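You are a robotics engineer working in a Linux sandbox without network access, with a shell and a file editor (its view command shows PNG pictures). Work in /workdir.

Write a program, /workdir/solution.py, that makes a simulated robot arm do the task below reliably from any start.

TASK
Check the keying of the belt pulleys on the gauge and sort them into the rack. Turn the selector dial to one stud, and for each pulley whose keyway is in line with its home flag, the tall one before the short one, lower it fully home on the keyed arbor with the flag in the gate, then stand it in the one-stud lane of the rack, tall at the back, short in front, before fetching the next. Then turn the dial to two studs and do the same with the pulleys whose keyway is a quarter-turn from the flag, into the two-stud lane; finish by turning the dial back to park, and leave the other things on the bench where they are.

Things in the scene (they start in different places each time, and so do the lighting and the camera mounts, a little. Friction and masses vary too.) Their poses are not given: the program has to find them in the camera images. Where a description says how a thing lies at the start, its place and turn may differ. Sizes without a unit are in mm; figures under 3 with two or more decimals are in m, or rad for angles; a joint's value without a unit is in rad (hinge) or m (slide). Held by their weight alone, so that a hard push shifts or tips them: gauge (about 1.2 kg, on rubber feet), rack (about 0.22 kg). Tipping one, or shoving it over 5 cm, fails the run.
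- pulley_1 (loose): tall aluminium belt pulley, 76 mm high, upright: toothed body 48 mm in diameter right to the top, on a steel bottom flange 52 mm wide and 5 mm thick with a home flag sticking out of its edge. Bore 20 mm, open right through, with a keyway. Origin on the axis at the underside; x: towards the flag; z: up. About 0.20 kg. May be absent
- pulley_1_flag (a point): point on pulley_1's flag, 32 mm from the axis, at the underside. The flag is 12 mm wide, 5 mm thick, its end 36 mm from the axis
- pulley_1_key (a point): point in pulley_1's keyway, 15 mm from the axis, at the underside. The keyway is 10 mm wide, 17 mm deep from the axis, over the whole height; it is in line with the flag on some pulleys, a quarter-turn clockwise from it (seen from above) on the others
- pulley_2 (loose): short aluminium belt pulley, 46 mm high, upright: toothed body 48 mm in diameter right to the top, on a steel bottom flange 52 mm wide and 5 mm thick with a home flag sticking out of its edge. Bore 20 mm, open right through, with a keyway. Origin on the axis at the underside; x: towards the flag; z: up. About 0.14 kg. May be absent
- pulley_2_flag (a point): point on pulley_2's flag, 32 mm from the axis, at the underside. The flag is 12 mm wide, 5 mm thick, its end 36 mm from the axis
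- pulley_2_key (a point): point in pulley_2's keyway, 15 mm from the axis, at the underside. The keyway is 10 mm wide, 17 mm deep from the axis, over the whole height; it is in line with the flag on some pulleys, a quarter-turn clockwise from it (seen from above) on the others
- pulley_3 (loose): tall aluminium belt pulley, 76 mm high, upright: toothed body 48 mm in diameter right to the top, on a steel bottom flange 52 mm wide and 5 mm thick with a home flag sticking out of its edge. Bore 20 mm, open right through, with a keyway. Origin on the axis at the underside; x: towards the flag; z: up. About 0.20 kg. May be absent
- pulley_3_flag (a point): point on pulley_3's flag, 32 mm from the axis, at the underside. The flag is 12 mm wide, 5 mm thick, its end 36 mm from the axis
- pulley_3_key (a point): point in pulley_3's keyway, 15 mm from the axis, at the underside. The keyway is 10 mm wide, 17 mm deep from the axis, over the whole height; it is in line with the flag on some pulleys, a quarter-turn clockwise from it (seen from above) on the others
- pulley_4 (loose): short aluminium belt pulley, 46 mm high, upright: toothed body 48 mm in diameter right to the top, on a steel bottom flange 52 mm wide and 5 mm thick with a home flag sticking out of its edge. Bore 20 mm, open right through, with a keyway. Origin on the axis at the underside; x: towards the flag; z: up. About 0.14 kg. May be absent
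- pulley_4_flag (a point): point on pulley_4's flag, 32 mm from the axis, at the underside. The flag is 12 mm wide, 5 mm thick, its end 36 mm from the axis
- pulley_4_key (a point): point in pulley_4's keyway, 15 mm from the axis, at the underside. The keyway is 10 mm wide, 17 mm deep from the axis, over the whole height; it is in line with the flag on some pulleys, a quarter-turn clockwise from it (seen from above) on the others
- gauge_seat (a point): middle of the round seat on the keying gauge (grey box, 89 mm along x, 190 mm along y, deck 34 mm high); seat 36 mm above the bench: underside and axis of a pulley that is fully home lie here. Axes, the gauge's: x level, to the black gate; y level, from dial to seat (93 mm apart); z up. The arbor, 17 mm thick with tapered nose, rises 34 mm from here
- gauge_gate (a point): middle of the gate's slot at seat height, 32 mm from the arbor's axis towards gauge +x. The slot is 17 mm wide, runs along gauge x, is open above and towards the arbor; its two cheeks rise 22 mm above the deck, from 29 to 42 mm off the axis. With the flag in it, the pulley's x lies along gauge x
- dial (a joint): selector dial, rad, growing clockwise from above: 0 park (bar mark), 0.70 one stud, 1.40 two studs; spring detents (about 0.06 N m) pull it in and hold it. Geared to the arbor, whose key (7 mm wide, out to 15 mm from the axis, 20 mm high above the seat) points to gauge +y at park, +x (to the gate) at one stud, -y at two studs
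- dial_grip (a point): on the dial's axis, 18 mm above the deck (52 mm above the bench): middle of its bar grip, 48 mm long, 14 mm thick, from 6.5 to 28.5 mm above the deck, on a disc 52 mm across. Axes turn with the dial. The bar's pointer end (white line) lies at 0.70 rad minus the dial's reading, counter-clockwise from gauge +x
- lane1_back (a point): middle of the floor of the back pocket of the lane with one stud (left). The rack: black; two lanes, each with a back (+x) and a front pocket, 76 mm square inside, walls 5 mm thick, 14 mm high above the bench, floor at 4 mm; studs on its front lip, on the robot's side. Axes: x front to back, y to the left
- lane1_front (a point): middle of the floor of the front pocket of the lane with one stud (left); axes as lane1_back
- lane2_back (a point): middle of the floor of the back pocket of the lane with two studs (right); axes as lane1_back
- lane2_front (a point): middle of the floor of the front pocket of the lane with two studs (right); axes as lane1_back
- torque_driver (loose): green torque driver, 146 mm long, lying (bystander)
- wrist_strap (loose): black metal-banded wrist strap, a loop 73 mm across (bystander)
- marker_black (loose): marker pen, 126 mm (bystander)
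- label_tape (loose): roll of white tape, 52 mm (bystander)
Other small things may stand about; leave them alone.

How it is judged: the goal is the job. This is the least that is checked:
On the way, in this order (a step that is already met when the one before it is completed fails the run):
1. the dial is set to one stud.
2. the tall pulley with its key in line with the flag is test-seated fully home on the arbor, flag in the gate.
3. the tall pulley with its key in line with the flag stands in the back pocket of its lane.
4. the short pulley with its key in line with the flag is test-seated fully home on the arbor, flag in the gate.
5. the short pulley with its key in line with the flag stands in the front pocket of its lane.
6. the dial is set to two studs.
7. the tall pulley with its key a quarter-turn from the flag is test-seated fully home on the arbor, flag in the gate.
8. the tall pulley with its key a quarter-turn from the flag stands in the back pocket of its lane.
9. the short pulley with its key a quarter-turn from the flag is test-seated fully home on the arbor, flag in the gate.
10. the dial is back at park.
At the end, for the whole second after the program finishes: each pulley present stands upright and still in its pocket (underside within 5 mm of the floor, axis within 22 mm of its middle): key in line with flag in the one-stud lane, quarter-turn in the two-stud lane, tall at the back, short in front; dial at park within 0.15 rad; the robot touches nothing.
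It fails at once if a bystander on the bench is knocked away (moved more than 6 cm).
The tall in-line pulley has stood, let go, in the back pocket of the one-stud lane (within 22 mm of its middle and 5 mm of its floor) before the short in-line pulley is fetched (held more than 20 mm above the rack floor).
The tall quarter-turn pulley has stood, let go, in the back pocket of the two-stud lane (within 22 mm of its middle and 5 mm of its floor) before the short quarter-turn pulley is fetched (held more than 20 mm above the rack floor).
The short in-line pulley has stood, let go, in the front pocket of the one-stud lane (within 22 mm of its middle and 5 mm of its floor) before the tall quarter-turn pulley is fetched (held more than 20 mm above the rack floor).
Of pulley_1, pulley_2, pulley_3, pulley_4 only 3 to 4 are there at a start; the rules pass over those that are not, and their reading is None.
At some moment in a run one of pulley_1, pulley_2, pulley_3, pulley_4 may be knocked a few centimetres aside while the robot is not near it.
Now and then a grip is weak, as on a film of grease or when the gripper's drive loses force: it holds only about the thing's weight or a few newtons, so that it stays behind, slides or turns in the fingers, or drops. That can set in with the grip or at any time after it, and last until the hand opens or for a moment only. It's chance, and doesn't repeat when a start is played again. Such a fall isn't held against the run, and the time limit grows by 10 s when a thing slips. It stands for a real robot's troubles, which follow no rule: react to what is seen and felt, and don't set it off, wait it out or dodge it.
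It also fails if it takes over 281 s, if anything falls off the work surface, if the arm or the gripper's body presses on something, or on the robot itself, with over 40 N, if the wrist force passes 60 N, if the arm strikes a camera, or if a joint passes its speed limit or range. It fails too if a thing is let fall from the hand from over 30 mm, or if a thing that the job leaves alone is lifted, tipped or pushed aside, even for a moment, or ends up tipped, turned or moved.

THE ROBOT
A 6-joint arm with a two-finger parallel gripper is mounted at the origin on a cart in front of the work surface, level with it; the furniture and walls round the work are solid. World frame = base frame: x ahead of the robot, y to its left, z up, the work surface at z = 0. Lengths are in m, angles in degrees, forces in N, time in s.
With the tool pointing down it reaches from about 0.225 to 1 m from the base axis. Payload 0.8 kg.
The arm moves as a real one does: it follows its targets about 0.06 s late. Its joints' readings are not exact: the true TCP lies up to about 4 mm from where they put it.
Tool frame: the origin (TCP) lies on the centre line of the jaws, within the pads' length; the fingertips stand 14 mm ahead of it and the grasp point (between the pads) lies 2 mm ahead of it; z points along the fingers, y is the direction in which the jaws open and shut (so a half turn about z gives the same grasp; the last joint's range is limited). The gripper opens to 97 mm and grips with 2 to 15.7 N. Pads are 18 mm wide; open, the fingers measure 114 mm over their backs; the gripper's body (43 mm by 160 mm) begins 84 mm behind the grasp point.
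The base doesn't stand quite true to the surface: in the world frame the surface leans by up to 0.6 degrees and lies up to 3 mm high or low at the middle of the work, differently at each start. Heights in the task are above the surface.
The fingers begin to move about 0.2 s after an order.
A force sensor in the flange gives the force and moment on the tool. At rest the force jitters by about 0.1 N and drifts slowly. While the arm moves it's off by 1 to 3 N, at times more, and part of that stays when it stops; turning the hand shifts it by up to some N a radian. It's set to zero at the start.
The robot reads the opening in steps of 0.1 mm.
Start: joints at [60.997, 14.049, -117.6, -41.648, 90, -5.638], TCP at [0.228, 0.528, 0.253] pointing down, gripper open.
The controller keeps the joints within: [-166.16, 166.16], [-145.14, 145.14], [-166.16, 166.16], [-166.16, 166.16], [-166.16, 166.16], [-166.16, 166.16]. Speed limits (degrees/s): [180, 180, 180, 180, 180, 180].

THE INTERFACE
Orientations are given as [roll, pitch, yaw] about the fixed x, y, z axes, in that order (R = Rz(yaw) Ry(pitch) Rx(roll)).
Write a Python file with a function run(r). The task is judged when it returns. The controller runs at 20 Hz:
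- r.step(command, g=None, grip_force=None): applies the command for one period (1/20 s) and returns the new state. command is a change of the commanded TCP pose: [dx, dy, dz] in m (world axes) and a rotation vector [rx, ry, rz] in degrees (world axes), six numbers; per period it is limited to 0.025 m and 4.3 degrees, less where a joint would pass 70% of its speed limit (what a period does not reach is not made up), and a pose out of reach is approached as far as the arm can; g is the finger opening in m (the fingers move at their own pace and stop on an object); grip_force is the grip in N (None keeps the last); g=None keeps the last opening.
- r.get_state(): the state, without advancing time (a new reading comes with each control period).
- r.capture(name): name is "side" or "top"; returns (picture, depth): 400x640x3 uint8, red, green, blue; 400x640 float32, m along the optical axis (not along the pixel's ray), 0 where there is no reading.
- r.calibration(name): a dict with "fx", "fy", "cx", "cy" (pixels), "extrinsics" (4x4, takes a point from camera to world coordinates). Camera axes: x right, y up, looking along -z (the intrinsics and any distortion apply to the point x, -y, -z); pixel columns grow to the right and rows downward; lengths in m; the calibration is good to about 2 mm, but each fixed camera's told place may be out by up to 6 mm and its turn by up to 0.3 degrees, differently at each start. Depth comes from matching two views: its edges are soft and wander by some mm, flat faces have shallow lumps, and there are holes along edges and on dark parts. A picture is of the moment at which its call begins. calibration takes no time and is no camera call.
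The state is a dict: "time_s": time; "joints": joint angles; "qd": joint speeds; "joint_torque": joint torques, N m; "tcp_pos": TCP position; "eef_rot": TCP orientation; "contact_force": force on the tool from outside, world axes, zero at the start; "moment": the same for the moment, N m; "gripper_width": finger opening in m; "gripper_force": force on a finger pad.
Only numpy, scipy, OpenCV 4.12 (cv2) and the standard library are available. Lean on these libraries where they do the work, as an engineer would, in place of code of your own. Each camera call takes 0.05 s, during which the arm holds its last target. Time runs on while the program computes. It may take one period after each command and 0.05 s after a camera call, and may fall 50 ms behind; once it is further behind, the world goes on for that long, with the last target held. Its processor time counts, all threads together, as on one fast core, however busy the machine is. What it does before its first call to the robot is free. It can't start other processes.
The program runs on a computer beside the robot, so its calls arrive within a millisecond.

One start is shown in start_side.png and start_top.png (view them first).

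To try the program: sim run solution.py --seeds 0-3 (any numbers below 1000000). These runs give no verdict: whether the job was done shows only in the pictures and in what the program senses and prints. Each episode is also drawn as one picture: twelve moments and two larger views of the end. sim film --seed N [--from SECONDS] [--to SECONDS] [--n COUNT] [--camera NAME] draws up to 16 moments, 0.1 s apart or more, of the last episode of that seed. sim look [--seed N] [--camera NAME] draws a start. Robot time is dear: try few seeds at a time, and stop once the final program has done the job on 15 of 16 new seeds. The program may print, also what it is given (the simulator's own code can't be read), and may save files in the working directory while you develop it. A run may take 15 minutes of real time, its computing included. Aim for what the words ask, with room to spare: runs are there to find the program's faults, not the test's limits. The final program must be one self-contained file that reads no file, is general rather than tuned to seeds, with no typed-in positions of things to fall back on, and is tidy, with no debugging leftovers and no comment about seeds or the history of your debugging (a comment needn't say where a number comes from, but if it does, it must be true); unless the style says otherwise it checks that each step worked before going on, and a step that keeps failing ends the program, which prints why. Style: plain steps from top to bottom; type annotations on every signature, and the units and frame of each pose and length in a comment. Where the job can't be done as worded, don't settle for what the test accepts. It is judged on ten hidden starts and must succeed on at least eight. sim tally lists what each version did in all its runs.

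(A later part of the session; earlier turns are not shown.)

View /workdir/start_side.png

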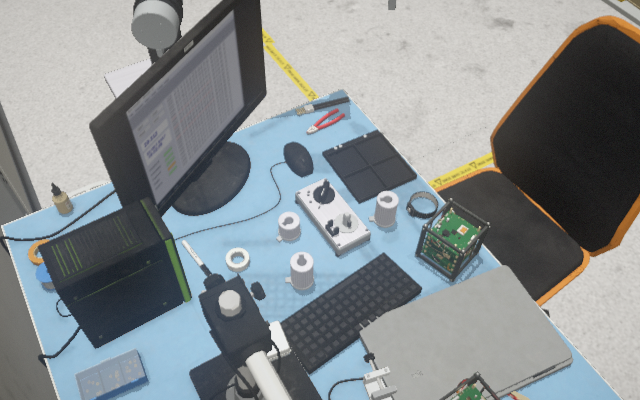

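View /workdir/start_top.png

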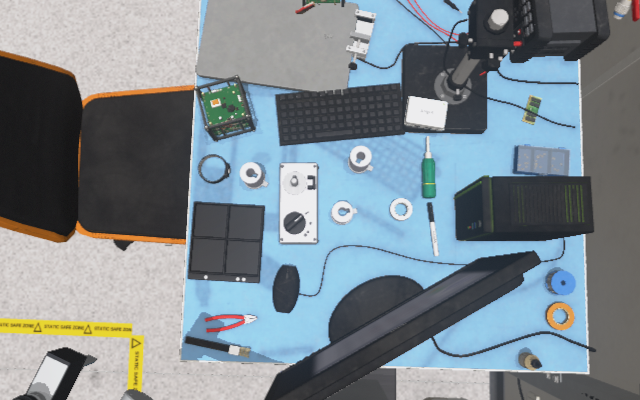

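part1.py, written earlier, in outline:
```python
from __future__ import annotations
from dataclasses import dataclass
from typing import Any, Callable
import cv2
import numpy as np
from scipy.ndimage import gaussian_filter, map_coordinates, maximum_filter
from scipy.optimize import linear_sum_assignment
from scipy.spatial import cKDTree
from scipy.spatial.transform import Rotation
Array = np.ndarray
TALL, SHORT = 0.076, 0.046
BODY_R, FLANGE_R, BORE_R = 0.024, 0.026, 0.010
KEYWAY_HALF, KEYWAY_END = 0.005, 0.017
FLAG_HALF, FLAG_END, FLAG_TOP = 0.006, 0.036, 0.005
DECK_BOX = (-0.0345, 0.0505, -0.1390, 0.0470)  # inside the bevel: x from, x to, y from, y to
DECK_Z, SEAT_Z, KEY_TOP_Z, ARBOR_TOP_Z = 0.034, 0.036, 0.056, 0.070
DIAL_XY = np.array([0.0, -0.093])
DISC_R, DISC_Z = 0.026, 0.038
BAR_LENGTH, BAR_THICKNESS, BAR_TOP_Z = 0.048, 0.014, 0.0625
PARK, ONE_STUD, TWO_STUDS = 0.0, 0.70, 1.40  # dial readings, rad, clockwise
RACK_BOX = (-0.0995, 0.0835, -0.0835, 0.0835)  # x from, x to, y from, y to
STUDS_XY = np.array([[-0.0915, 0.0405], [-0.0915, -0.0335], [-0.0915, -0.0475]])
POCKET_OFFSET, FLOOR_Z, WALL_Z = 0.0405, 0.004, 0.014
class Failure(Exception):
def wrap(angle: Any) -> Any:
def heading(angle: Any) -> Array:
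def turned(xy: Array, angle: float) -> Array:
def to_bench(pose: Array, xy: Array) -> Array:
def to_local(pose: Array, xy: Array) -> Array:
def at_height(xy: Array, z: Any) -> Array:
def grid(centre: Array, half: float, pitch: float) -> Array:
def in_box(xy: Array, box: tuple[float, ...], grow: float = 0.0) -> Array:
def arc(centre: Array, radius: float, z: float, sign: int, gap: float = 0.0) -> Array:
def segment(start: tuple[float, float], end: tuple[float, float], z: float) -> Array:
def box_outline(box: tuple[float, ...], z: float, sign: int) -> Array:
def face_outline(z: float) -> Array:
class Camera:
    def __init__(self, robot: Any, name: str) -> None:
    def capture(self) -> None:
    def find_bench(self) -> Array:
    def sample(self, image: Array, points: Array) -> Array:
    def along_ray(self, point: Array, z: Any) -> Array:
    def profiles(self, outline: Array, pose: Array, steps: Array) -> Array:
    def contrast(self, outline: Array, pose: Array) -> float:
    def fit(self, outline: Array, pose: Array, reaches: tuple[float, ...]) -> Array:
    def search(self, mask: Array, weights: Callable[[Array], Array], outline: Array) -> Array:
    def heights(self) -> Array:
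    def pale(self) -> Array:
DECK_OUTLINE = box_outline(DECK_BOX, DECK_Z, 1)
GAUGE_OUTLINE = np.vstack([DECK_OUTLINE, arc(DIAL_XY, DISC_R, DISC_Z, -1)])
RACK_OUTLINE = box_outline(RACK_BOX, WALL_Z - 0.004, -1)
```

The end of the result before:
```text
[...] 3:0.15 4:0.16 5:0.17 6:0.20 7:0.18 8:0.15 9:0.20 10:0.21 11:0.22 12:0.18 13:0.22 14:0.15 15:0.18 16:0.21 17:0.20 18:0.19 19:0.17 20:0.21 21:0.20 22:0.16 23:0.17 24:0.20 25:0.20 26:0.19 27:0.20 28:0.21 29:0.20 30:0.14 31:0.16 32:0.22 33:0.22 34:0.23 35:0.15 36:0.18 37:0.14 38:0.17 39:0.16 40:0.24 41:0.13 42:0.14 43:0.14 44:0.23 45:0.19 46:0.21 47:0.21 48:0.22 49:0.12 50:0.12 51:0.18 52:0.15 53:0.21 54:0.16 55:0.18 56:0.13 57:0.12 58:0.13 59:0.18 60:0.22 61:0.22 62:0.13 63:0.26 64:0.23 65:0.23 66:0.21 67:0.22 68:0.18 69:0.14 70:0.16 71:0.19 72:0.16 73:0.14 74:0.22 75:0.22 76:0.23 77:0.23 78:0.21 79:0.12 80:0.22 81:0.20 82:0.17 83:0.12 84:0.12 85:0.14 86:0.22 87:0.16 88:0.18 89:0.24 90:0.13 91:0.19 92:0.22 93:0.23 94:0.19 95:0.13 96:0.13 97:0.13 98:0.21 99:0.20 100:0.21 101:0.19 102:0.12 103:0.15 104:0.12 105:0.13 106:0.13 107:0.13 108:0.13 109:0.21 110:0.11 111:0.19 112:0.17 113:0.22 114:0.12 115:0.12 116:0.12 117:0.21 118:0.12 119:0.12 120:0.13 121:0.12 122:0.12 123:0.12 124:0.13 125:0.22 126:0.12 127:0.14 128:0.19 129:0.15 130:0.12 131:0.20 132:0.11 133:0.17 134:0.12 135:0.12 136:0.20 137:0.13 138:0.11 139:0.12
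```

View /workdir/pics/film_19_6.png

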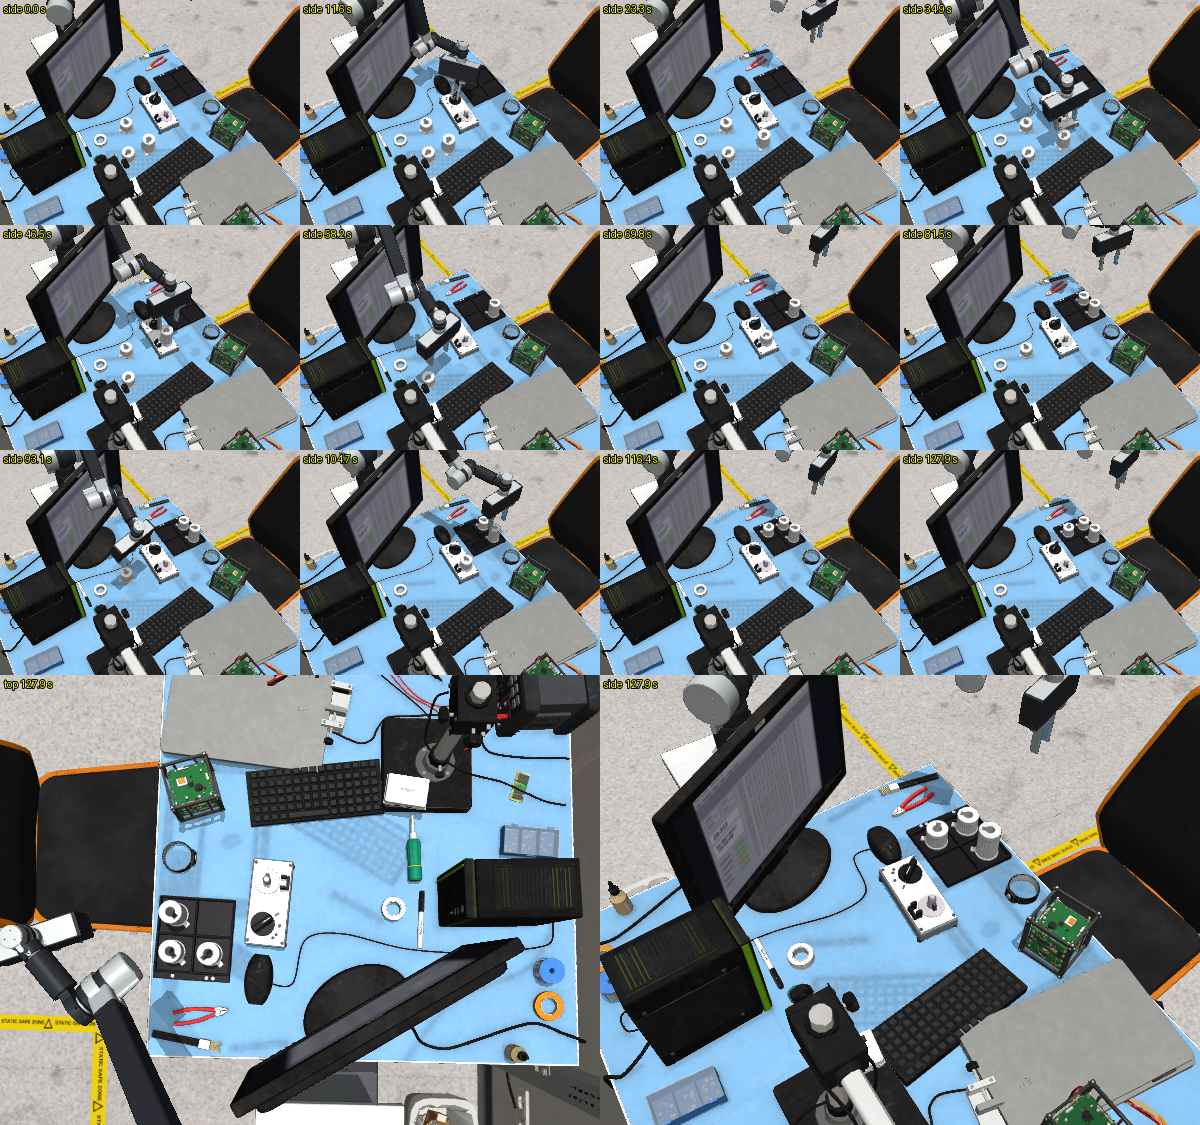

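```bash
cd /workdir; cat > sh.py <<'E'
import pickle,glob,numpy as np,sys
np.set_printoptions(suppress=True,linewidth=200)
d=sys.argv[1]; L=pickle.load(open(d+'/log.pk','rb')); t0,t1=map(float,sys.argv[2:4]); k=int(sys.argv[4]) if len(sys.argv)>4 else 1
for a,s in list(zip(L,L[1:]))[::k]:
    if t0<s['time_s']<t1: print(round(s['time_s'],2),(s['tcp_pos']*1000).round(1),s['eef_rot'].round(1),s['contact_force'].round(1),round(s['gripper_width']*1000,1),round(s['gripper_force'],1),(np.array(s['c'][:3])*1000).round(2),round(s['wall']-a['wall'],1))
E
python3 sh.py logs/r_1799230485845 28.2 30; echo; python3 sh.py logs/r_1799230485845 48.6 53.4 2; echo;  python3 sh.py logs/r_1799230485947 74.6 77.6 2; echo;  python3 sh.py logs/r_1799230485947 133.6 138 3
```

```text
28.23 [713.   74.5  61.2] [180.    0.4  -0. ] [ 2.6 -4.3  0.1] 47.9 5.0 [0. 0. 0.] 0.3
28.28 [713.   74.5  61.2] [180.    0.4  -0. ] [ 2.5 -4.3  0.2] 47.9 5.0 [0. 0. 0.] 0.3
28.33 [713.   74.5  61.2] [180.    0.4  -0. ] [ 2.4 -3.9  0.2] 47.6 15.7 [0. 0. 0.] 0.3
28.38 [713.   74.4  61.2] [180.    0.4  -0. ] [ 2.9 -4.5  0.2] 47.7 8.0 [0. 0. 0.] 4.1
28.43 [713.   74.5  61.2] [180.    0.4  -0. ] [ 2.8 -4.4  0.3] 47.8 5.8 [0. 0. 0.] 0.3
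28.48 [713.   74.5  61.2] [180.    0.4  -0. ] [ 2.9 -4.4  0.3] 47.8 5.6 [0. 0. 0.] 0.3
28.53 [713.   74.5  61.2] [180.    0.4  -0. ] [ 2.7 -4.6  0.3] 47.8 5.6 [0. 0. 0.] 0.2
28.58 [713.   74.5  61.2] [180.    0.4  -0. ] [ 2.8 -4.5  0.2] 47.8 5.6 [0.01 0.   1.24] 0.2
28.63 [712.9  74.5  61.3] [180.    0.4  -0. ] [ 2.9 -4.5 -1.1] 47.8 5.6 [0.02 0.   3.47] 0.3
28.68 [712.3  74.4  62.9] [180.    0.5  -0. ] [ 2.4 -4.8 -2.1] 47.8 5.6 [0.04 0.   5.33] 16.4
28.73 [711.6  74.4  67.3] [180.    0.7  -0. ] [ 2.5 -3.7 -2.9] 47.8 5.6 [0.05 0.   6.81] 14.6
28.78 [711.2  74.4  74.2] [180.    0.7  -0. ] [ 3.1 -3.4 -2.2] 47.7 5.6 [0.05 0.   7.93] 40.8
28.83 [710.7  74.4  82.6] [180.    0.7  -0. ] [ 3.5 -4.  -2.1] 47.4 5.5 [0.06 0.   8.67] 12.6
28.88 [710.1  74.4  91.7] [180.    0.7  -0. ] [ 2.8 -4.4 -1.4] 39.1 0.0 [0.06 0.   9.04] 12.9
28.93 [710.   74.4 101.1] [180.    0.7  -0. ] [ 2.  -2.9 -1.3] 24.3 0.0 [0.06 0.   9.04] 11.7
28.98 [710.2  74.4 110.7] [180.    0.6  -0. ] [ 2.3 -3.8 -0.6] 10.2 0.0 [0.06 0.   8.67] 0.1
29.03 [710.5  74.4 119.8] [180.    0.6  -0. ] [ 2.6 -4.1 -0.9] 3.5 0.0 [0.05 0.   7.93] 0.2
29.08 [710.8  74.4 128.2] [180.    0.5  -0. ] [ 2.  -4.  -0.9] 1.2 0.0 [0.05 0.   6.81] 0.2
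29.13 [711.2  74.4 135.5] [180.    0.5  -0. ] [ 2.5 -4.2 -0.8] 0.5 0.0 [0.04 0.   5.33] 0.2
29.18 [711.9  74.5 141.6] [180.    0.4  -0. ] [ 2.9 -4.5 -0.4] 0.5 0.0 [0.02 0.   3.47] 0.2
29.23 [712.6  74.5 145.9] [180.    0.3  -0. ] [ 2.6 -4.5 -0. ] 0.5 0.0 [0.01 0.   1.24] 0.2
29.28 [713.2  74.5 147.9] [180.    0.2  -0. ] [ 2.4 -4.2  0.1] 0.5 0.0 [0. 0. 0.] 0.1
29.33 [713.3  74.5 147.9] [180.    0.2  -0. ] [ 2.3 -4.  -0.7] 0.5 0.0 [0. 0. 0.] 0.1
29.38 [713.2  74.5 147.9] [180.    0.3  -0. ] [ 2.5 -4.  -0.4] 0.5 0.0 [0. 0. 0.] 0.1
29.43 [713.2  74.5 147.9] [180.    0.3  -0. ] [ 2.5 -4.  -0.2] 0.5 0.0 [0. 0. 0.] 0.1
29.48 [713.2  74.5 147.9] [180.    0.3  -0. ] [ 2.5 -4.1 -0.2] 0.5 0.0 [0. 0. 0.] 0.1
29.53 [713.2  74.5 147.9] [180.    0.3  -0. ] [ 2.4 -4.1 -0.2] 0.5 0.0 [0. 0. 0.] 0.1
29.58 [713.5  74.7 148.2] [180.    0.2  -0. ] [ 3.  -3.8 -0.2] 3.6 0.0 [0. 0. 0.] 0.1
29.63 [713.8  74.9 148.5] [180.    0.2   0. ] [ 3.1 -4.1 -0.4] 9.6 0.0 [0. 0. 0.] 0.1
29.68 [714.   75.1 148.6] [180.    0.2   0. ] [ 2.5 -4.2 -0.5] 16.5 0.0 [0. 0. 0.] 0.1
29.73 [714.   75.2 148.7] [180.    0.2   0. ] [ 2.6 -4.3 -0.3] 23.7 0.0 [0. 0. 0.] 0.1
29.78 [714.1  75.2 148.7] [180.    0.1   0. ] [ 2.9 -4.4 -0.2] 31.1 0.0 [0. 0. 0.] 0.1
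29.83 [714.1  75.2 148.7] [180.    0.1   0. ] [ 2.7 -4.5 -0.2] 38.5 0.0 [0. 0. 0.] 0.1
29.88 [714.1  75.2 148.7] [180.    0.1   0. ] [ 2.6 -4.2 -0.3] 45.9 0.0 [0. 0. 0.] 0.1
29.93 [714.   75.2 148.7] [180.    0.2   0. ] [ 2.4 -4.3 -0. ] 53.2 0.0 [0. 0. 0.] 0.1
29.98 [714.   75.2 148.6] [180.    0.2   0. ] [ 2.8 -4.2 -0.1] 60.6 0.0 [0. 0. 0.] 0.2

48.67 [624.4 144.3  97.8] [179.9   0.4  -0. ] [ 2.3 -4.1 -0.1] 48.0 5.2 [0. 0. 0.] 9.4
48.77 [624.4 144.3  97.8] [179.9   0.4  -0. ] [ 2.7 -3.9 -0. ] 48.0 4.7 [0. 0. 0.] 0.2
48.87 [624.4 144.3  97.8] [179.9   0.4  -0. ] [ 2.6 -3.9  0.1] 48.0 4.7 [0.01 0.   2.  ] 0.1
48.97 [623.6 144.2  99.5] [179.9   0.5  -0. ] [ 3.1 -4.  -0.6] 48.0 4.7 [0.01 0.   2.  ] 0.2
49.07 [623.1 144.1 104. ] [179.9   0.5  -0. ] [ 2.6 -3.5 -0.9] 48.0 4.7 [0.01 0.   2.  ] 0.3
49.17 [622.5 144.  108.5] [179.9   0.5  -0. ] [ 3.1 -4.1 -0.6] 48.0 4.7 [0.01 0.   2.  ] 0.3
49.27 [622.1 144.  112.7] [179.9   0.6  -0. ] [ 2.7 -3.9 -2.4] 47.9 15.7 [0.01 0.   2.  ] 11.4
49.37 [622.8 144.1 117.2] [179.9   0.5  -0. ] [ 2.6 -4.2 -2.2] 47.9 15.7 [0.01 0.   2.  ] 0.2
49.47 [623.3 144.3 121.6] [180.    0.5  -0. ] [ 1.9 -3.7 -2.7] 47.9 15.7 [0.01 0.   2.  ] 0.2
49.57 [623.5 144.3 125.8] [180.    0.5  -0. ] [ 1.3 -4.9 -2.6] 47.9 15.7 [0.01 0.   2.  ] 0.2
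49.67 [623.8 144.4 130. ] [180.    0.4  -0. ] [ 0.9 -4.1 -2.2] 47.9 15.7 [0. 0. 2.] 0.2
49.77 [624.6 144.4 134.1] [180.    0.3  -0. ] [ 0.5 -5.3 -2.6] 47.9 15.7 [0.02 0.   2.78] 0.3
49.87 [624.6 144.5 139.6] [180.    0.4  -0. ] [ 3.1 -4.  -2.8] 47.9 15.7 [0.02 0.   3.61] 0.3
49.97 [626.1 144.7 147.9] [-180.     0.1   -0. ] [ 2.8 -3.9 -2.1] 47.9 15.7 [0.01 0.   1.11] 0.2
50.07 [626.4 144.7 150.3] [-180.   -0.   -0.] [ 2.9 -3.9 -2.1] 47.9 15.7 [0. 0. 0.] 0.2
50.17 [626.2 145.4 150.2] [-180.     0.    -0.2] [ 2.9 -4.6 -2.1] 47.9 15.7 [-0.79  2.    0.  ] 0.2
50.27 [625.  150.4 150.2] [-180.     0.    -1.4] [ 3.3 -4.2 -1.8] 47.9 15.7 [-1.72  4.33  0.01] 0.2
50.37 [622.5 160.3 150.2] [-180.     0.    -3.6] [ 3.6 -5.6 -2. ] 47.9 15.7 [-2.49  6.27  0.02] 0.2
50.47 [617.4 173.8 150. ] [180.    0.1  -6.5] [ 2.7 -5.  -2.1] 47.9 15.7 [-3.11  7.82  0.02] 0.2
50.57 [610.9 190.2 150.1] [180.    0.1 -10.1] [ 3.  -5.7 -0.6] 47.9 15.7 [-3.57  8.98  0.02] 0.2
50.67 [603.5 208.8 150.2] [180.    0.1 -14.2] [ 2.  -6.5 -2.7] 47.9 15.7 [-3.88  9.76  0.02] 0.1
50.77 [595.5 228.8 150.2] [180.    0.1 -18.6] [ 3.4 -6.3 -2.2] 47.9 15.7 [-4.04 10.15  0.03] 0.1
50.87 [587.2 249.3 150.3] [180.    0.1 -23. ] [ 3.  -6.7 -1.8] 47.9 15.7 [-4.04 10.15  0.03] 0.2
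50.97 [578.3 269.3 150.3] [180.    0.1 -27.5] [ 2.5 -5.8 -1.3] 47.9 15.7 [-3.88  9.76  0.02] 0.2
51.07 [569.2 288.1 150.3] [180.    0.1 -31.7] [ 1.4 -6.4 -1. ] 47.9 15.7 [-3.57  8.98  0.02] 0.2
51.17 [561.  305.2 150.7] [179.9   0.1 -35.5] [ 1.7 -5.7 -1.8] 47.9 15.7 [-3.11  7.82  0.02] 0.2
51.27 [555.3 320.3 152.7] [-179.9   -0.   -38.8] [ 2.5 -7.3 -2.7] 47.9 15.7 [-2.49  6.27  0.02] 0.2
51.37 [550.9 332.2 153.9] [-179.8   -0.   -41.3] [ 1.7 -7.1 -1.7] 47.9 15.7 [-1.72  4.33  0.01] 0.2
51.47 [547.7 339.9 153.9] [-179.8   -0.   -42.9] [ 1.4 -6.8 -1.4] 47.9 15.7 [-0.79  2.    0.  ] 0.2
51.57 [546.6 342.7 153. ] [-179.9    0.   -43.6] [ 1.8 -7.3 -1.9] 47.9 15.7 [0. 0. 0.] 0.2
51.67 [546.4 342.6 151.2] [179.9   0.1 -43.6] [ 1.9 -7.8 -1.6] 47.9 15.7 [0. 0. 0.] 0.2
51.77 [546.2 342.5 149.8] [179.8   0.1 -43.7] [ 2.  -7.5 -1.4] 47.9 15.7 [0. 0. 0.] 0.2
51.87 [546.1 342.4 148.9] [179.7   0.1 -43.7] [ 1.5 -7.1 -1. ] 47.9 15.7 [-0.01 -0.   -1.19] 0.2
51.97 [546.9 342.9 145.6] [179.8   0.1 -43.7] [ 1.1 -7.5 -0.3] 47.9 15.7 [-0.03 -0.   -4.87] 0.2
52.07 [549.6 344.2 136.7] [-179.9   -0.   -43.7] [ 1.7 -6.1 -0.4] 47.9 15.7 [-0.05 -0.   -6.71] 0.2
52.17 [549.4 344.1 121.9] [-180.     0.   -43.7] [ 2.4 -6.9 -1.9] 47.9 15.7 [-0.05 -0.   -6.71] 0.1
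52.27 [548.  343.4 107.2] [179.8   0.1 -43.7] [ 1.6 -7.3 -2.1] 47.9 15.7 [-0.03 -0.   -4.87] 0.2
52.37 [546.6 342.7  97.5] [179.6   0.2 -43.7] [ 1.2 -7.4 -2.4] 47.9 15.7 [-0.01 -0.   -1.19] 0.2
52.47 [546.2 342.5  95.8] [179.6   0.2 -43.7] [ 1.9 -7.4 -1.3] 47.9 15.7 [0. 0. 0.] 0.2
52.57 [546.2 342.6  95.8] [179.6   0.2 -43.7] [ 1.7 -7.4 -1.1] 47.9 15.7 [0. 0. 0.] 0.1
52.67 [546.2 342.6  95.8] [179.6   0.2 -43.7] [ 1.6 -7.3 -1.2] 47.9 15.7 [0. 0. 0.] 0.2
52.77 [546.4 342.7  96. ] [179.8   0.1 -43.7] [ 1.5 -7.5 -1.4] 47.9 15.7 [-0.01 -0.   -2.  ] 0.2
52.87 [546.7 342.8  93.9] [180.    0.1 -43.7] [ 1.2 -7.1 -1. ] 47.9 15.7 [-0.01 -0.   -2.  ] 0.1
52.97 [546.3 342.6  89.1] [179.9   0.1 -43.7] [ 2.2 -7.1 -1.6] 47.9 15.7 [-0.01 -0.   -2.  ] 0.1
53.07 [546.  342.5  84.1] [179.8   0.1 -43.7] [ 1.9 -7.7 -1.5] 47.9 15.7 [-0.01 -0.   -2.  ] 0.1
53.17 [546.4 342.6  80.3] [179.9   0.1 -43.7] [-0.5 -9.5 12.3] 47.9 15.8 [-0.01 -0.   -2.  ] 0.1
53.27 [546.9 342.9  80.1] [-180.     0.1  -43.7] [ 2.8 -6.5  8.5] 47.9 15.7 [0. 0. 0.] 0.1
53.37 [546.9 342.9  80.1] [-180.     0.1  -43.7] [ 3.1 -6.3  8.8] 47.9 15.7 [0. 0. 0.] 0.1

74.65 [571.8 136.9  77.8] [-179.5   -0.    90.9] [ 1.5 -0.9  0.4] 36.0 0.0 [-0.02 -0.   -2.  ] 0.2
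74.75 [571.7 136.8  73.7] [-179.5   -0.    90.9] [ 0.7 -0.5  0.6] 36.0 0.0 [-0.02 -0.   -2.  ] 0.2
74.85 [571.7 136.8  69.6] [-179.5   -0.    90.9] [ 1.8 -1.1  0.8] 36.0 0.0 [-0.02 -0.   -2.  ] 0.2
74.95 [571.7 136.8  65.6] [-179.5   -0.    90.9] [ 1.6 -0.8  0.5] 36.0 0.0 [-0.02 -0.   -2.  ] 0.2
75.05 [571.2 136.7  62.7] [-179.4    0.    90.9] [ 1.5 -0.8 -0.1] 36.0 0.0 [0. 0. 0.] 0.1
75.15 [571.3 136.7  62.8] [-179.4    0.    90.9] [ 1.5 -1.   0.7] 36.0 0.0 [0. 0. 0.] 0.1
75.25 [571.3 136.7  62.8] [-179.4    0.    90.9] [ 1.2 -1.   0.5] 36.0 0.0 [0. 0. 0.] 0.2
75.35 [571.3 136.7  62.8] [-179.4    0.    90.9] [ 1.5 -1.1  0.6] 32.8 0.0 [0. 0. 0.] 0.2
75.45 [571.2 136.7  62.8] [-179.4    0.    90.9] [ 1.4 -0.9  0.5] 20.0 0.0 [0. 0. 0.] 0.2
75.55 [571.3 136.6  62.9] [-179.5    0.    90.9] [-1.6 -1.3  5.3] 13.9 8.0 [0. 0. 0.] 0.2
75.65 [571.3 136.6  62.9] [-179.5    0.    90.9] [-1.2 -1.6  5.7] 13.9 8.0 [-0.12 -0.02  0.  ] 0.2
75.75 [571.3 136.6  62.9] [-179.5    0.    90.5] [-1.2 -1.6  4.9] 13.9 8.0 [-0.1  -0.04  0.  ] 0.2
75.85 [571.4 136.6  62.9] [-179.5    0.    88.9] [-0.4 -0.9  4.6] 13.9 8.0 [-0.07 -0.03  0.  ] 0.2
75.95 [571.4 136.6  63. ] [-179.5    0.1   86.6] [ 0.5 -1.1  3.9] 13.9 8.0 [0. 0. 0.] 0.2
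76.05 [571.4 136.6  63. ] [-179.5    0.1   83.5] [ 2.2 -1.5  1.8] 13.9 8.0 [0. 0. 0.] 0.2
76.15 [571.5 136.6  63. ] [-179.5    0.1   80. ] [ 4.5 -1.  -0.3] 13.9 8.0 [0. 0. 0.] 0.2
76.25 [571.6 136.6  63. ] [-179.5    0.1   76.1] [ 5.2 -1.2 -2.9] 13.9 8.0 [ 0.02  0.   -0.  ] 0.2
76.35 [571.6 136.5  63. ] [-179.5    0.2   72. ] [ 4.6 -0.2 -1.6] 13.9 8.0 [0. 0. 0.] 0.2
76.45 [571.6 136.5  63. ] [-179.6    0.2   67.9] [ 4.3 -0.6 -1.8] 13.9 8.0 [0. 0. 0.] 0.2
76.55 [571.6 136.5  63. ] [-179.6    0.3   63.9] [ 4.7  0.3 -2.4] 13.9 8.0 [0. 0. 0.] 0.2
76.65 [571.6 136.4  63. ] [-179.6    0.3   60.1] [ 4.7  0.1 -2.6] 13.9 8.0 [0. 0. 0.] 0.2
76.75 [571.6 136.4  63. ] [-179.6    0.3   56.8] [ 3.5  0.4 -2.6] 13.9 8.0 [0. 0. 0.] 0.2
76.85 [571.6 136.3  63. ] [-179.7    0.4   54.1] [ 3.2  0.6 -3.1] 13.9 8.0 [0. 0. 0.] 0.2
76.95 [571.6 136.3  63. ] [-179.7    0.4   52.2] [ 4.   0.5 -2.9] 13.9 8.0 [0. 0. 0.] 0.2
77.05 [571.6 136.3  63. ] [-179.7    0.4   51.1] [ 3.3  0.6 -3. ] 13.9 8.0 [0. 0. 0.] 0.2
77.15 [571.6 136.3  63. ] [-179.7    0.4   50.9] [ 3.3  0.3 -2.9] 13.9 8.0 [0. 0. 0.] 0.2
77.25 [571.6 136.3  63. ] [-179.7    0.4   50.9] [ 3.3  0.4 -2.8] 13.9 8.0 [0. 0. 0.] 0.2
77.35 [571.6 136.3  63. ] [-179.7    0.4   50.8] [ 3.3  0.3 -2.7] 13.9 8.0 [0. 0. 0.] 0.2
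77.45 [571.5 136.3  63. ] [-179.7    0.4   50.8] [ 3.7  0.6 -2.4] 13.9 15.7 [0. 0. 0.] 0.2
77.55 [571.5 136.3  63. ] [-179.7    0.4   50.8] [ 4.1  0.7 -2.2] 13.9 15.7 [0. 0. 0.] 0.2

133.75 [569.7 137.1  89.7] [ 179.8   -0.4 -129.1] [7.4 3.5 0.3] 36.0 0.0 [-0.02 -0.   -2.  ] 0.1
133.9 [568.8 136.9  82. ] [ 179.7   -0.5 -129.1] [7.4 2.8 0.8] 36.0 0.0 [-0.02 -0.   -2.  ] 0.1
134.05 [568.5 136.8  75.6] [ 179.7   -0.5 -129.1] [7.2 3.4 0.4] 36.0 0.0 [-0.02 -0.   -2.  ] 0.1
134.2 [568.5 136.8  69.6] [ 179.7   -0.5 -129.1] [7.3 3.6 0.9] 36.0 0.0 [-0.02 -0.   -2.  ] 0.1
134.35 [568.3 136.8  63.7] [ 179.6   -0.6 -129.1] [7.5 3.7 0.2] 36.0 0.0 [0. 0. 0.] 0.1
134.5 [568.  136.8  62.8] [ 179.6   -0.6 -129.1] [7.4 3.4 0.5] 36.0 0.0 [0. 0. 0.] 0.1
134.65 [568.  136.8  62.8] [ 179.6   -0.6 -129.1] [7.5 3.5 0.2] 36.0 0.0 [0. 0. 0.] 0.1
134.8 [568.  136.7  62.8] [ 179.6   -0.6 -129.1] [ 7.8  4.1 -0.3] 20.0 0.7 [0. 0. 0.] 0.1
134.95 [568.2 136.1  62.9] [ 179.7   -0.6 -129.1] [5.7 3.3 2.5] 13.9 8.0 [0. 0. 0.] 0.2
135.1 [568.2 136.1  62.9] [ 179.7   -0.6 -128.9] [5.8 2.9 2.5] 13.9 8.0 [0. 0. 0.] 0.1
135.25 [568.2 136.1  62.9] [ 179.6   -0.6 -126.9] [5.7 2.9 2.5] 13.9 8.0 [0. 0. 0.] 0.1
135.4 [568.2 136.1  62.9] [ 179.6   -0.6 -123.6] [5.8 2.4 2.8] 13.9 8.0 [0. 0. 0.] 0.1
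135.55 [568.2 136.1  62.9] [ 179.6   -0.6 -119.2] [6.7 2.9 1.4] 13.9 8.0 [0. 0. 0.] 0.1
135.7 [568.2 136.1  62.9] [ 179.5   -0.5 -113.8] [7.1 3.3 0.8] 13.9 8.0 [0. 0. 0.] 0.1
135.85 [568.2 136.1  62.9] [ 179.5   -0.5 -107.6] [7.  3.3 0.8] 13.9 8.0 [0. 0. 0.] 0.1
136.0 [568.3 136.1  62.9] [ 179.4   -0.4 -100.9] [8.3 4.1 0.2] 13.9 8.0 [0. 0. 0.] 0.2
136.15 [568.3 136.   62.9] [179.4  -0.3 -93.8] [ 9.1  3.9 -0.8] 13.9 8.0 [0. 0. 0.] 0.2
136.3 [568.3 136.   62.9] [179.4  -0.3 -86.6] [ 9.2  4.3 -1.9] 13.9 8.0 [0. 0. 0.] 0.2
136.45 [568.4 136.1  62.9] [179.3  -0.2 -79.5] [ 8.9  4.8 -2.6] 13.9 8.0 [0. 0. 0.] 0.2
136.6 [568.3 136.1  62.9] [179.3  -0.1 -72.6] [ 7.5  5.3 -2.8] 13.9 8.0 [0. 0. 0.] 0.2
136.75 [568.4 136.1  62.9] [179.3  -0.  -66.3] [ 7.   5.2 -3.3] 13.9 8.0 [0. 0. 0.] 0.1
136.9 [568.4 136.1  63. ] [179.3   0.1 -60.6] [ 7.5  5.9 -3.7] 13.9 8.0 [0. 0. 0.] 0.1
137.05 [568.4 136.1  63. ] [179.3   0.1 -55.8] [ 7.3  5.4 -4.5] 13.9 8.0 [0. 0. 0.] 0.1
137.2 [568.4 136.1  63. ] [179.4   0.2 -52.2] [ 6.8  6.1 -4.5] 13.9 8.0 [0. 0. 0.] 0.1
137.35 [568.4 136.1  63. ] [179.4   0.2 -49.8] [ 5.3  5.8 -5.2] 13.9 8.0 [0. 0. 0.] 0.2
137.5 [568.3 136.2  63. ] [179.4   0.2 -48.9] [ 5.6  5.7 -5.1] 13.9 8.0 [0. 0. 0.] 0.1
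137.65 [568.3 136.2  63. ] [179.4   0.2 -48.9] [ 5.5  5.9 -5.4] 13.9 8.0 [0. 0. 0.] 0.1
137.8 [568.2 136.2  63. ] [179.4   0.2 -48.9] [ 5.6  5.8 -5.4] 13.8 15.7 [0. 0. 0.] 0.2
137.95 [568.2 136.2  63. ] [179.4   0.2 -48.9] [ 5.6  5.7 -5.5] 13.8 15.7 [0. 0. 0.] 0.2
```

```bash
cd /workdir; python3 sh.py logs/r_1799230485947 5.5 6.5; echo; python3 sh.py logs/r_1799230485947 10.3 11.3; echo;  python3 sh.py logs/r_1799230485947 15.6 17.8 2; echo; python3 sh.py logs/r_1799230485947 29.3 31.9 3;  cat > dev6.py <<'E'
import pickle,glob,sys,numpy as np,cv2
from part1 import *
np.set_printoptions(suppress=True,linewidth=200,legacy='1.25')
class F:
    def __init__(s,d): s.i=0; s.fs=sorted(glob.glob(d+'/c[0-9]*.pk')); s.cal=pickle.load(open(d+'/cal.pk','rb'))
    def calibration(s,n): return s.cal[n]
    def capture(s,n):
        while True:
            c=pickle.load(open(s.fs[s.i],'rb')); s.i+=1; s.t=c[0]
            if c[1]==n: return c[2]
if __name__=='__main__':
    S=Scene(F(sys.argv[1])); print(S.gauge*[1000,1000,57.3])
E
python3 dev6.py logs/r_1799230485947;python3 dev6.py logs/r_1799230485845
```

```text
5.51 [574.3 135.7  61.8] [-179.7    0.4   41.4] [-0.3  1.8  0.2] 88.0 0.0 [0. 0. 0.] 0.2
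5.56 [573.9 135.6  60.8] [-179.7    0.4   41.4] [-0.5  2.  -0.1] 88.0 0.0 [0. 0. 0.] 0.2
5.61 [574.  135.6  60.9] [-179.7    0.4   41.4] [-0.2  2.   0.5] 88.0 0.0 [0. 0. 0.] 0.2
5.66 [574.  135.6  60.9] [-179.7    0.4   41.4] [-0.5  2.2  0.1] 88.0 0.0 [0.04 0.08 0.16] 0.2
5.71 [574.  135.6  60.9] [-179.7    0.4   41.4] [-0.4  1.9  0.4] 88.0 0.0 [0. 0. 0.] 0.1
5.76 [574.  135.6  60.9] [-179.7    0.4   41.4] [-0.5  2.1  0.2] 88.0 0.0 [0. 0. 0.] 0.1
5.81 [574.  135.6  60.9] [-179.7    0.4   41.4] [-0.3  1.9  0.3] 88.0 0.0 [0. 0. 0.] 0.2
5.86 [574.  135.6  60.9] [-179.7    0.4   41.4] [-0.6  1.8  0.2] 84.7 0.0 [0. 0. 0.] 0.2
5.91 [574.  135.6  60.9] [-179.7    0.4   41.4] [-0.5  1.9  0.2] 78.9 0.0 [0. 0. 0.] 0.2
5.96 [574.  135.6  60.9] [-179.7    0.4   41.4] [-0.5  2.1  0.5] 71.9 0.0 [0. 0. 0.] 0.2
6.01 [574.  135.6  60.9] [-179.7    0.4   41.4] [-0.4  1.8  0.1] 64.7 0.0 [0. 0. 0.] 0.2
6.06 [574.  135.6  60.9] [-179.7    0.4   41.4] [-0.4  1.9  0.2] 57.4 0.0 [0. 0. 0.] 0.2
6.11 [574.4 134.8  61. ] [-179.9    0.5   41.4] [ 6.4 -2.  -3.8] 50.2 3.0 [0. 0. 0.] 0.2
6.16 [574.  135.1  60.8] [-179.8    0.5   41.4] [-3.1  0.6  3.1] 48.0 3.0 [0. 0. 0.] 0.2
6.21 [574.  135.2  60.8] [-179.8    0.5   41.4] [-2.8  0.4  2.9] 48.0 3.0 [0. 0. 0.] 0.2
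6.26 [574.  135.2  60.8] [-179.8    0.5   41.4] [-2.6 -0.   2.9] 48.0 3.0 [0. 0. 0.] 0.2
6.31 [574.  135.2  60.8] [-179.8    0.5   41.4] [-2.6 -0.4  2.8] 48.0 3.0 [0. 0. 0.] 0.2
6.36 [574.  135.2  60.8] [-179.8    0.5   41.4] [-2.7 -0.7  2.9] 47.9 15.7 [ 0. -0.  0.] 0.2
6.41 [574.  135.2  60.8] [-179.8    0.5   41.4] [-2.3 -0.9  2.9] 47.9 15.7 [0. 0. 0.] 0.2
6.46 [574.  135.2  60.8] [-179.8    0.5   41.4] [-2.7 -1.3  2.9] 47.9 15.7 [0. 0. 0.] 0.2

10.31 [575.1 135.9  61.4] [179.5   0.1 -48.5] [3.  6.1 0.1] 54.0 0.0 [0. 0. 0.] 0.2
10.36 [574.9 135.9  61.3] [179.5   0.1 -48.5] [3.2 6.1 0.3] 54.0 0.0 [0. 0. 0.] 0.2
10.41 [574.8 135.9  61.3] [179.5   0.1 -48.5] [2.7 6.3 0.4] 54.0 0.0 [-0.62 -0.47 -0.32] 0.2
10.46 [574.4 135.8  61.1] [179.5   0.1 -48.5] [2.8 6.2 0.5] 54.0 0.0 [0. 0. 0.] 0.2
10.51 [573.9 135.8  60.9] [179.5   0.2 -48.5] [2.7 6.3 0.4] 54.0 0.0 [0. 0. 0.] 0.2
10.56 [573.7 135.8  60.8] [179.5   0.2 -48.5] [3.3 6.2 0.3] 54.0 0.0 [0. 0. 0.] 0.2
10.61 [573.7 135.7  60.8] [179.5   0.2 -48.5] [3.2 6.6 0.7] 50.8 0.0 [0. 0. 0.] 0.2
10.66 [573.7 135.7  60.8] [179.5   0.2 -48.5] [3.2 6.4 0.6] 44.8 0.0 [0. 0. 0.] 0.2
10.71 [573.7 135.8  60.8] [179.5   0.2 -48.5] [3.1 6.4 0.6] 38.0 0.0 [0. 0. 0.] 0.2
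10.76 [573.7 135.7  60.8] [179.5   0.2 -48.5] [3.2 6.4 0.7] 30.7 0.0 [0. 0. 0.] 0.2
10.81 [573.7 135.8  60.8] [179.5   0.2 -48.5] [2.9 6.2 0.4] 23.4 0.0 [0. 0. 0.] 0.2
10.86 [573.7 135.7  60.8] [179.5   0.2 -48.5] [3.2 6.4 0.5] 16.1 0.0 [0. 0. 0.] 0.2
10.91 [573.8 135.8  60.8] [179.5   0.2 -48.5] [ 4.3  7.5 -1.1] 14.0 3.0 [0. 0. 0.] 0.2
10.96 [573.8 135.8  60.8] [179.5   0.2 -48.5] [ 4.4  7.5 -0.9] 14.0 3.0 [0. 0. 0.] 0.2
11.01 [573.8 135.8  60.8] [179.5   0.2 -48.5] [ 4.2  7.6 -1. ] 14.0 3.0 [0. 0. 0.] 0.2
11.06 [573.8 135.8  60.8] [179.5   0.2 -48.5] [ 4.4  7.6 -1. ] 14.0 3.0 [0. 0. 0.] 0.2
11.11 [573.8 135.8  60.8] [179.5   0.2 -48.5] [ 4.1  7.3 -1.1] 13.9 15.7 [0. 0. 0.] 0.2
11.16 [573.8 135.8  60.8] [179.5   0.2 -48.5] [ 4.1  7.4 -0.9] 13.9 15.7 [0. 0. 0.] 0.3
11.21 [573.8 135.8  60.8] [179.5   0.2 -48.5] [ 4.2  7.4 -1. ] 13.9 15.7 [0. 0. 0.] 0.2
11.26 [573.8 135.8  60.8] [179.5   0.2 -48.5] [ 4.2  7.4 -0.7] 13.9 15.7 [0. 0. 0.] 0.2

15.66 [573.9 135.3  63.1] [179.5   0.2 -48.5] [3.1 6.1 0.5] 36.0 0.0 [0. 0. 0.] 0.2
15.76 [573.8 135.2  63. ] [179.5   0.2 -48.5] [3.3 6.5 0.7] 26.9 0.0 [0. 0. 0.] 0.2
15.86 [573.9 135.4  63. ] [179.5   0.2 -48.5] [ 4.5  6.2 -2. ] 13.9 8.0 [0. 0. 0.] 0.2
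15.96 [573.8 135.4  63. ] [179.5   0.2 -48.5] [ 5.   7.1 -1.4] 13.9 8.0 [0. 0. 0.] 0.2
16.06 [573.8 135.4  63. ] [179.5   0.2 -48.6] [ 4.7  6.7 -1.3] 13.9 8.0 [ 0.01  0.   -0.  ] 0.2
16.16 [573.8 135.4  63. ] [179.5   0.2 -49.7] [ 5.   7.  -1.8] 13.9 8.0 [ 0.  0. -0.] 0.2
16.26 [573.8 135.4  63. ] [179.5   0.2 -51.7] [ 5.5  6.8 -2.1] 13.9 8.0 [0. 0. 0.] 0.2
16.36 [573.8 135.4  63. ] [179.5   0.1 -54.4] [ 5.4  7.3 -2.2] 13.9 8.0 [ 0.  0. -0.] 0.3
16.46 [573.8 135.4  63. ] [179.5   0.1 -57.7] [ 6.2  7.1 -2.3] 13.9 8.0 [ 0.  0. -0.] 0.2
16.56 [573.8 135.4  63. ] [179.5   0.1 -61.4] [ 6.5  6.6 -2.5] 13.9 8.0 [ 0.04  0.02 -0.  ] 0.2
16.66 [573.9 135.4  63.1] [179.5   0.  -65.5] [ 7.7  7.1 -2.9] 13.9 8.0 [ 0.13  0.   -0.  ] 0.1
16.76 [573.9 135.4  63.1] [179.5   0.  -69.6] [ 8.4  7.5 -3.2] 13.9 8.0 [ 0.13  0.02 -0.  ] 0.2
16.86 [573.9 135.4  63.1] [179.5  -0.  -73.7] [ 8.4  7.7 -2.8] 13.9 8.0 [ 0.07  0.02 -0.  ] 0.2
16.96 [573.9 135.4  63.1] [179.5  -0.1 -77.6] [ 8.5  7.5 -2.4] 13.9 8.0 [ 0.05  0.01 -0.  ] 0.2
17.06 [573.9 135.4  63.1] [179.5  -0.1 -81.1] [ 8.8  7.4 -3. ] 13.9 8.0 [ 0.07  0.01 -0.  ] 0.3
17.16 [573.9 135.4  63.1] [179.5  -0.1 -84.1] [ 8.8  7.2 -2.9] 13.9 8.0 [0. 0. 0.] 0.2
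17.26 [573.9 135.4  63. ] [179.5  -0.1 -86.5] [ 9.2  6.6 -3. ] 13.9 8.0 [ 0.  0. -0.] 0.1
17.36 [573.8 135.4  63. ] [179.5  -0.2 -88. ] [10.   7.3 -1.2] 13.9 8.0 [ 0.04  0.01 -0.  ] 0.1
17.46 [573.8 135.4  63. ] [179.5  -0.2 -88.6] [11.   6.8  0.4] 13.9 8.0 [0. 0. 0.] 0.2
17.56 [573.8 135.4  63. ] [179.5  -0.2 -88.6] [11.4  7.   0.4] 13.9 8.0 [0. 0. 0.] 0.2
17.66 [573.8 135.4  63. ] [179.5  -0.2 -88.6] [11.3  7.2  0.3] 13.9 8.0 [0. 0. 0.] 0.2
17.76 [573.8 135.4  63. ] [179.5  -0.2 -88.6] [11.1  7.   0.5] 13.8 15.7 [0. 0. 0.] 0.1

29.32 [666.1 139.3 143. ] [179.9   0.3   1.7] [-0.   3.4 -1.5] 47.9 15.7 [-0.02 -0.   -2.23] 0.2
29.47 [666.8 139.4 138.8] [179.9   0.3   1.7] [ 0.1  4.5 -1.9] 47.9 15.7 [0. 0. 0.] 0.2
29.62 [666.9 139.4 138.9] [179.9   0.3   1.7] [-0.6  4.4 -1.9] 47.9 15.7 [0. 0. 0.] 0.2
29.77 [666.8 139.4 138.8] [179.9   0.2   1.7] [-0.2  4.1 -1.6] 47.9 15.7 [-0.01 -0.   -1.  ] 0.2
29.92 [665.9 139.3 135.7] [179.9   0.3   1.7] [ 0.   4.2 -1.7] 47.9 15.7 [-0.01 -0.   -0.9 ] 0.2
30.07 [665.3 139.2 132. ] [179.9   0.4   1.7] [-0.1  4.5 -1.5] 47.9 15.7 [-0.01 -0.   -0.94] 0.1
30.22 [665.2 139.2 128.7] [179.9   0.4   1.7] [ 0.3  4.7 -1.7] 47.9 15.7 [-0.01 -0.   -1.  ] 0.1
30.37 [665.1 139.2 125.6] [179.9   0.4   1.7] [-0.3  4.6 -1.7] 47.9 15.7 [-0.  0. -1.] 0.1
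30.52 [664.8 138.7 122.3] [179.9   0.5   1.7] [-0.9  4.  -1.2] 47.9 15.7 [-0.01 -0.   -1.  ] 0.1
30.67 [664.9 138.4 119.4] [179.9   0.4   1.6] [-1.   4.1 -1.4] 47.9 15.7 [-0.01 -0.   -0.95] 0.1
30.82 [665.  138.3 116.6] [179.9   0.4   1.6] [-1.   3.5 -0.9] 47.9 15.7 [-0.01 -0.   -0.91] 0.2
30.97 [664.9 138.3 113.9] [179.9   0.4   1.6] [-1.5  3.7 -1.5] 47.9 15.7 [-0.07 -0.04 -1.  ] 0.1
31.12 [664.8 138.3 111. ] [179.9   0.4   1.6] [-1.2  3.5 -1.5] 47.9 15.7 [-0.05 -0.02 -1.  ] 0.1
31.27 [664.8 138.3 108. ] [179.9   0.4   1.6] [-1.2  3.4 -1.3] 47.9 15.7 [-0.01 -0.01 -0.91] 0.1
31.42 [664.7 138.3 105.2] [179.9   0.4   1.6] [-1.   3.4 -1.3] 47.9 15.7 [-0.06 -0.04 -0.99] 0.2
31.57 [664.6 138.3 102.3] [179.9   0.4   1.6] [-1.2  3.6 -1.3] 47.9 15.7 [-0.03 -0.02 -0.9 ] 0.1
31.72 [664.6 138.3  99.4] [179.9   0.4   1.6] [-1.1  3.9 -1. ] 47.9 15.7 [-0.01 -0.   -0.94] 0.2
31.87 [665.  138.1  97.6] [179.9   0.3   1.6] [-8.4  3.1 10.1] 47.9 15.7 [0. 0. 0.] 0.3
[666.4607597  137.77768037 -88.65126868]
[626.56041458 141.32471521 -94.15953486]
```

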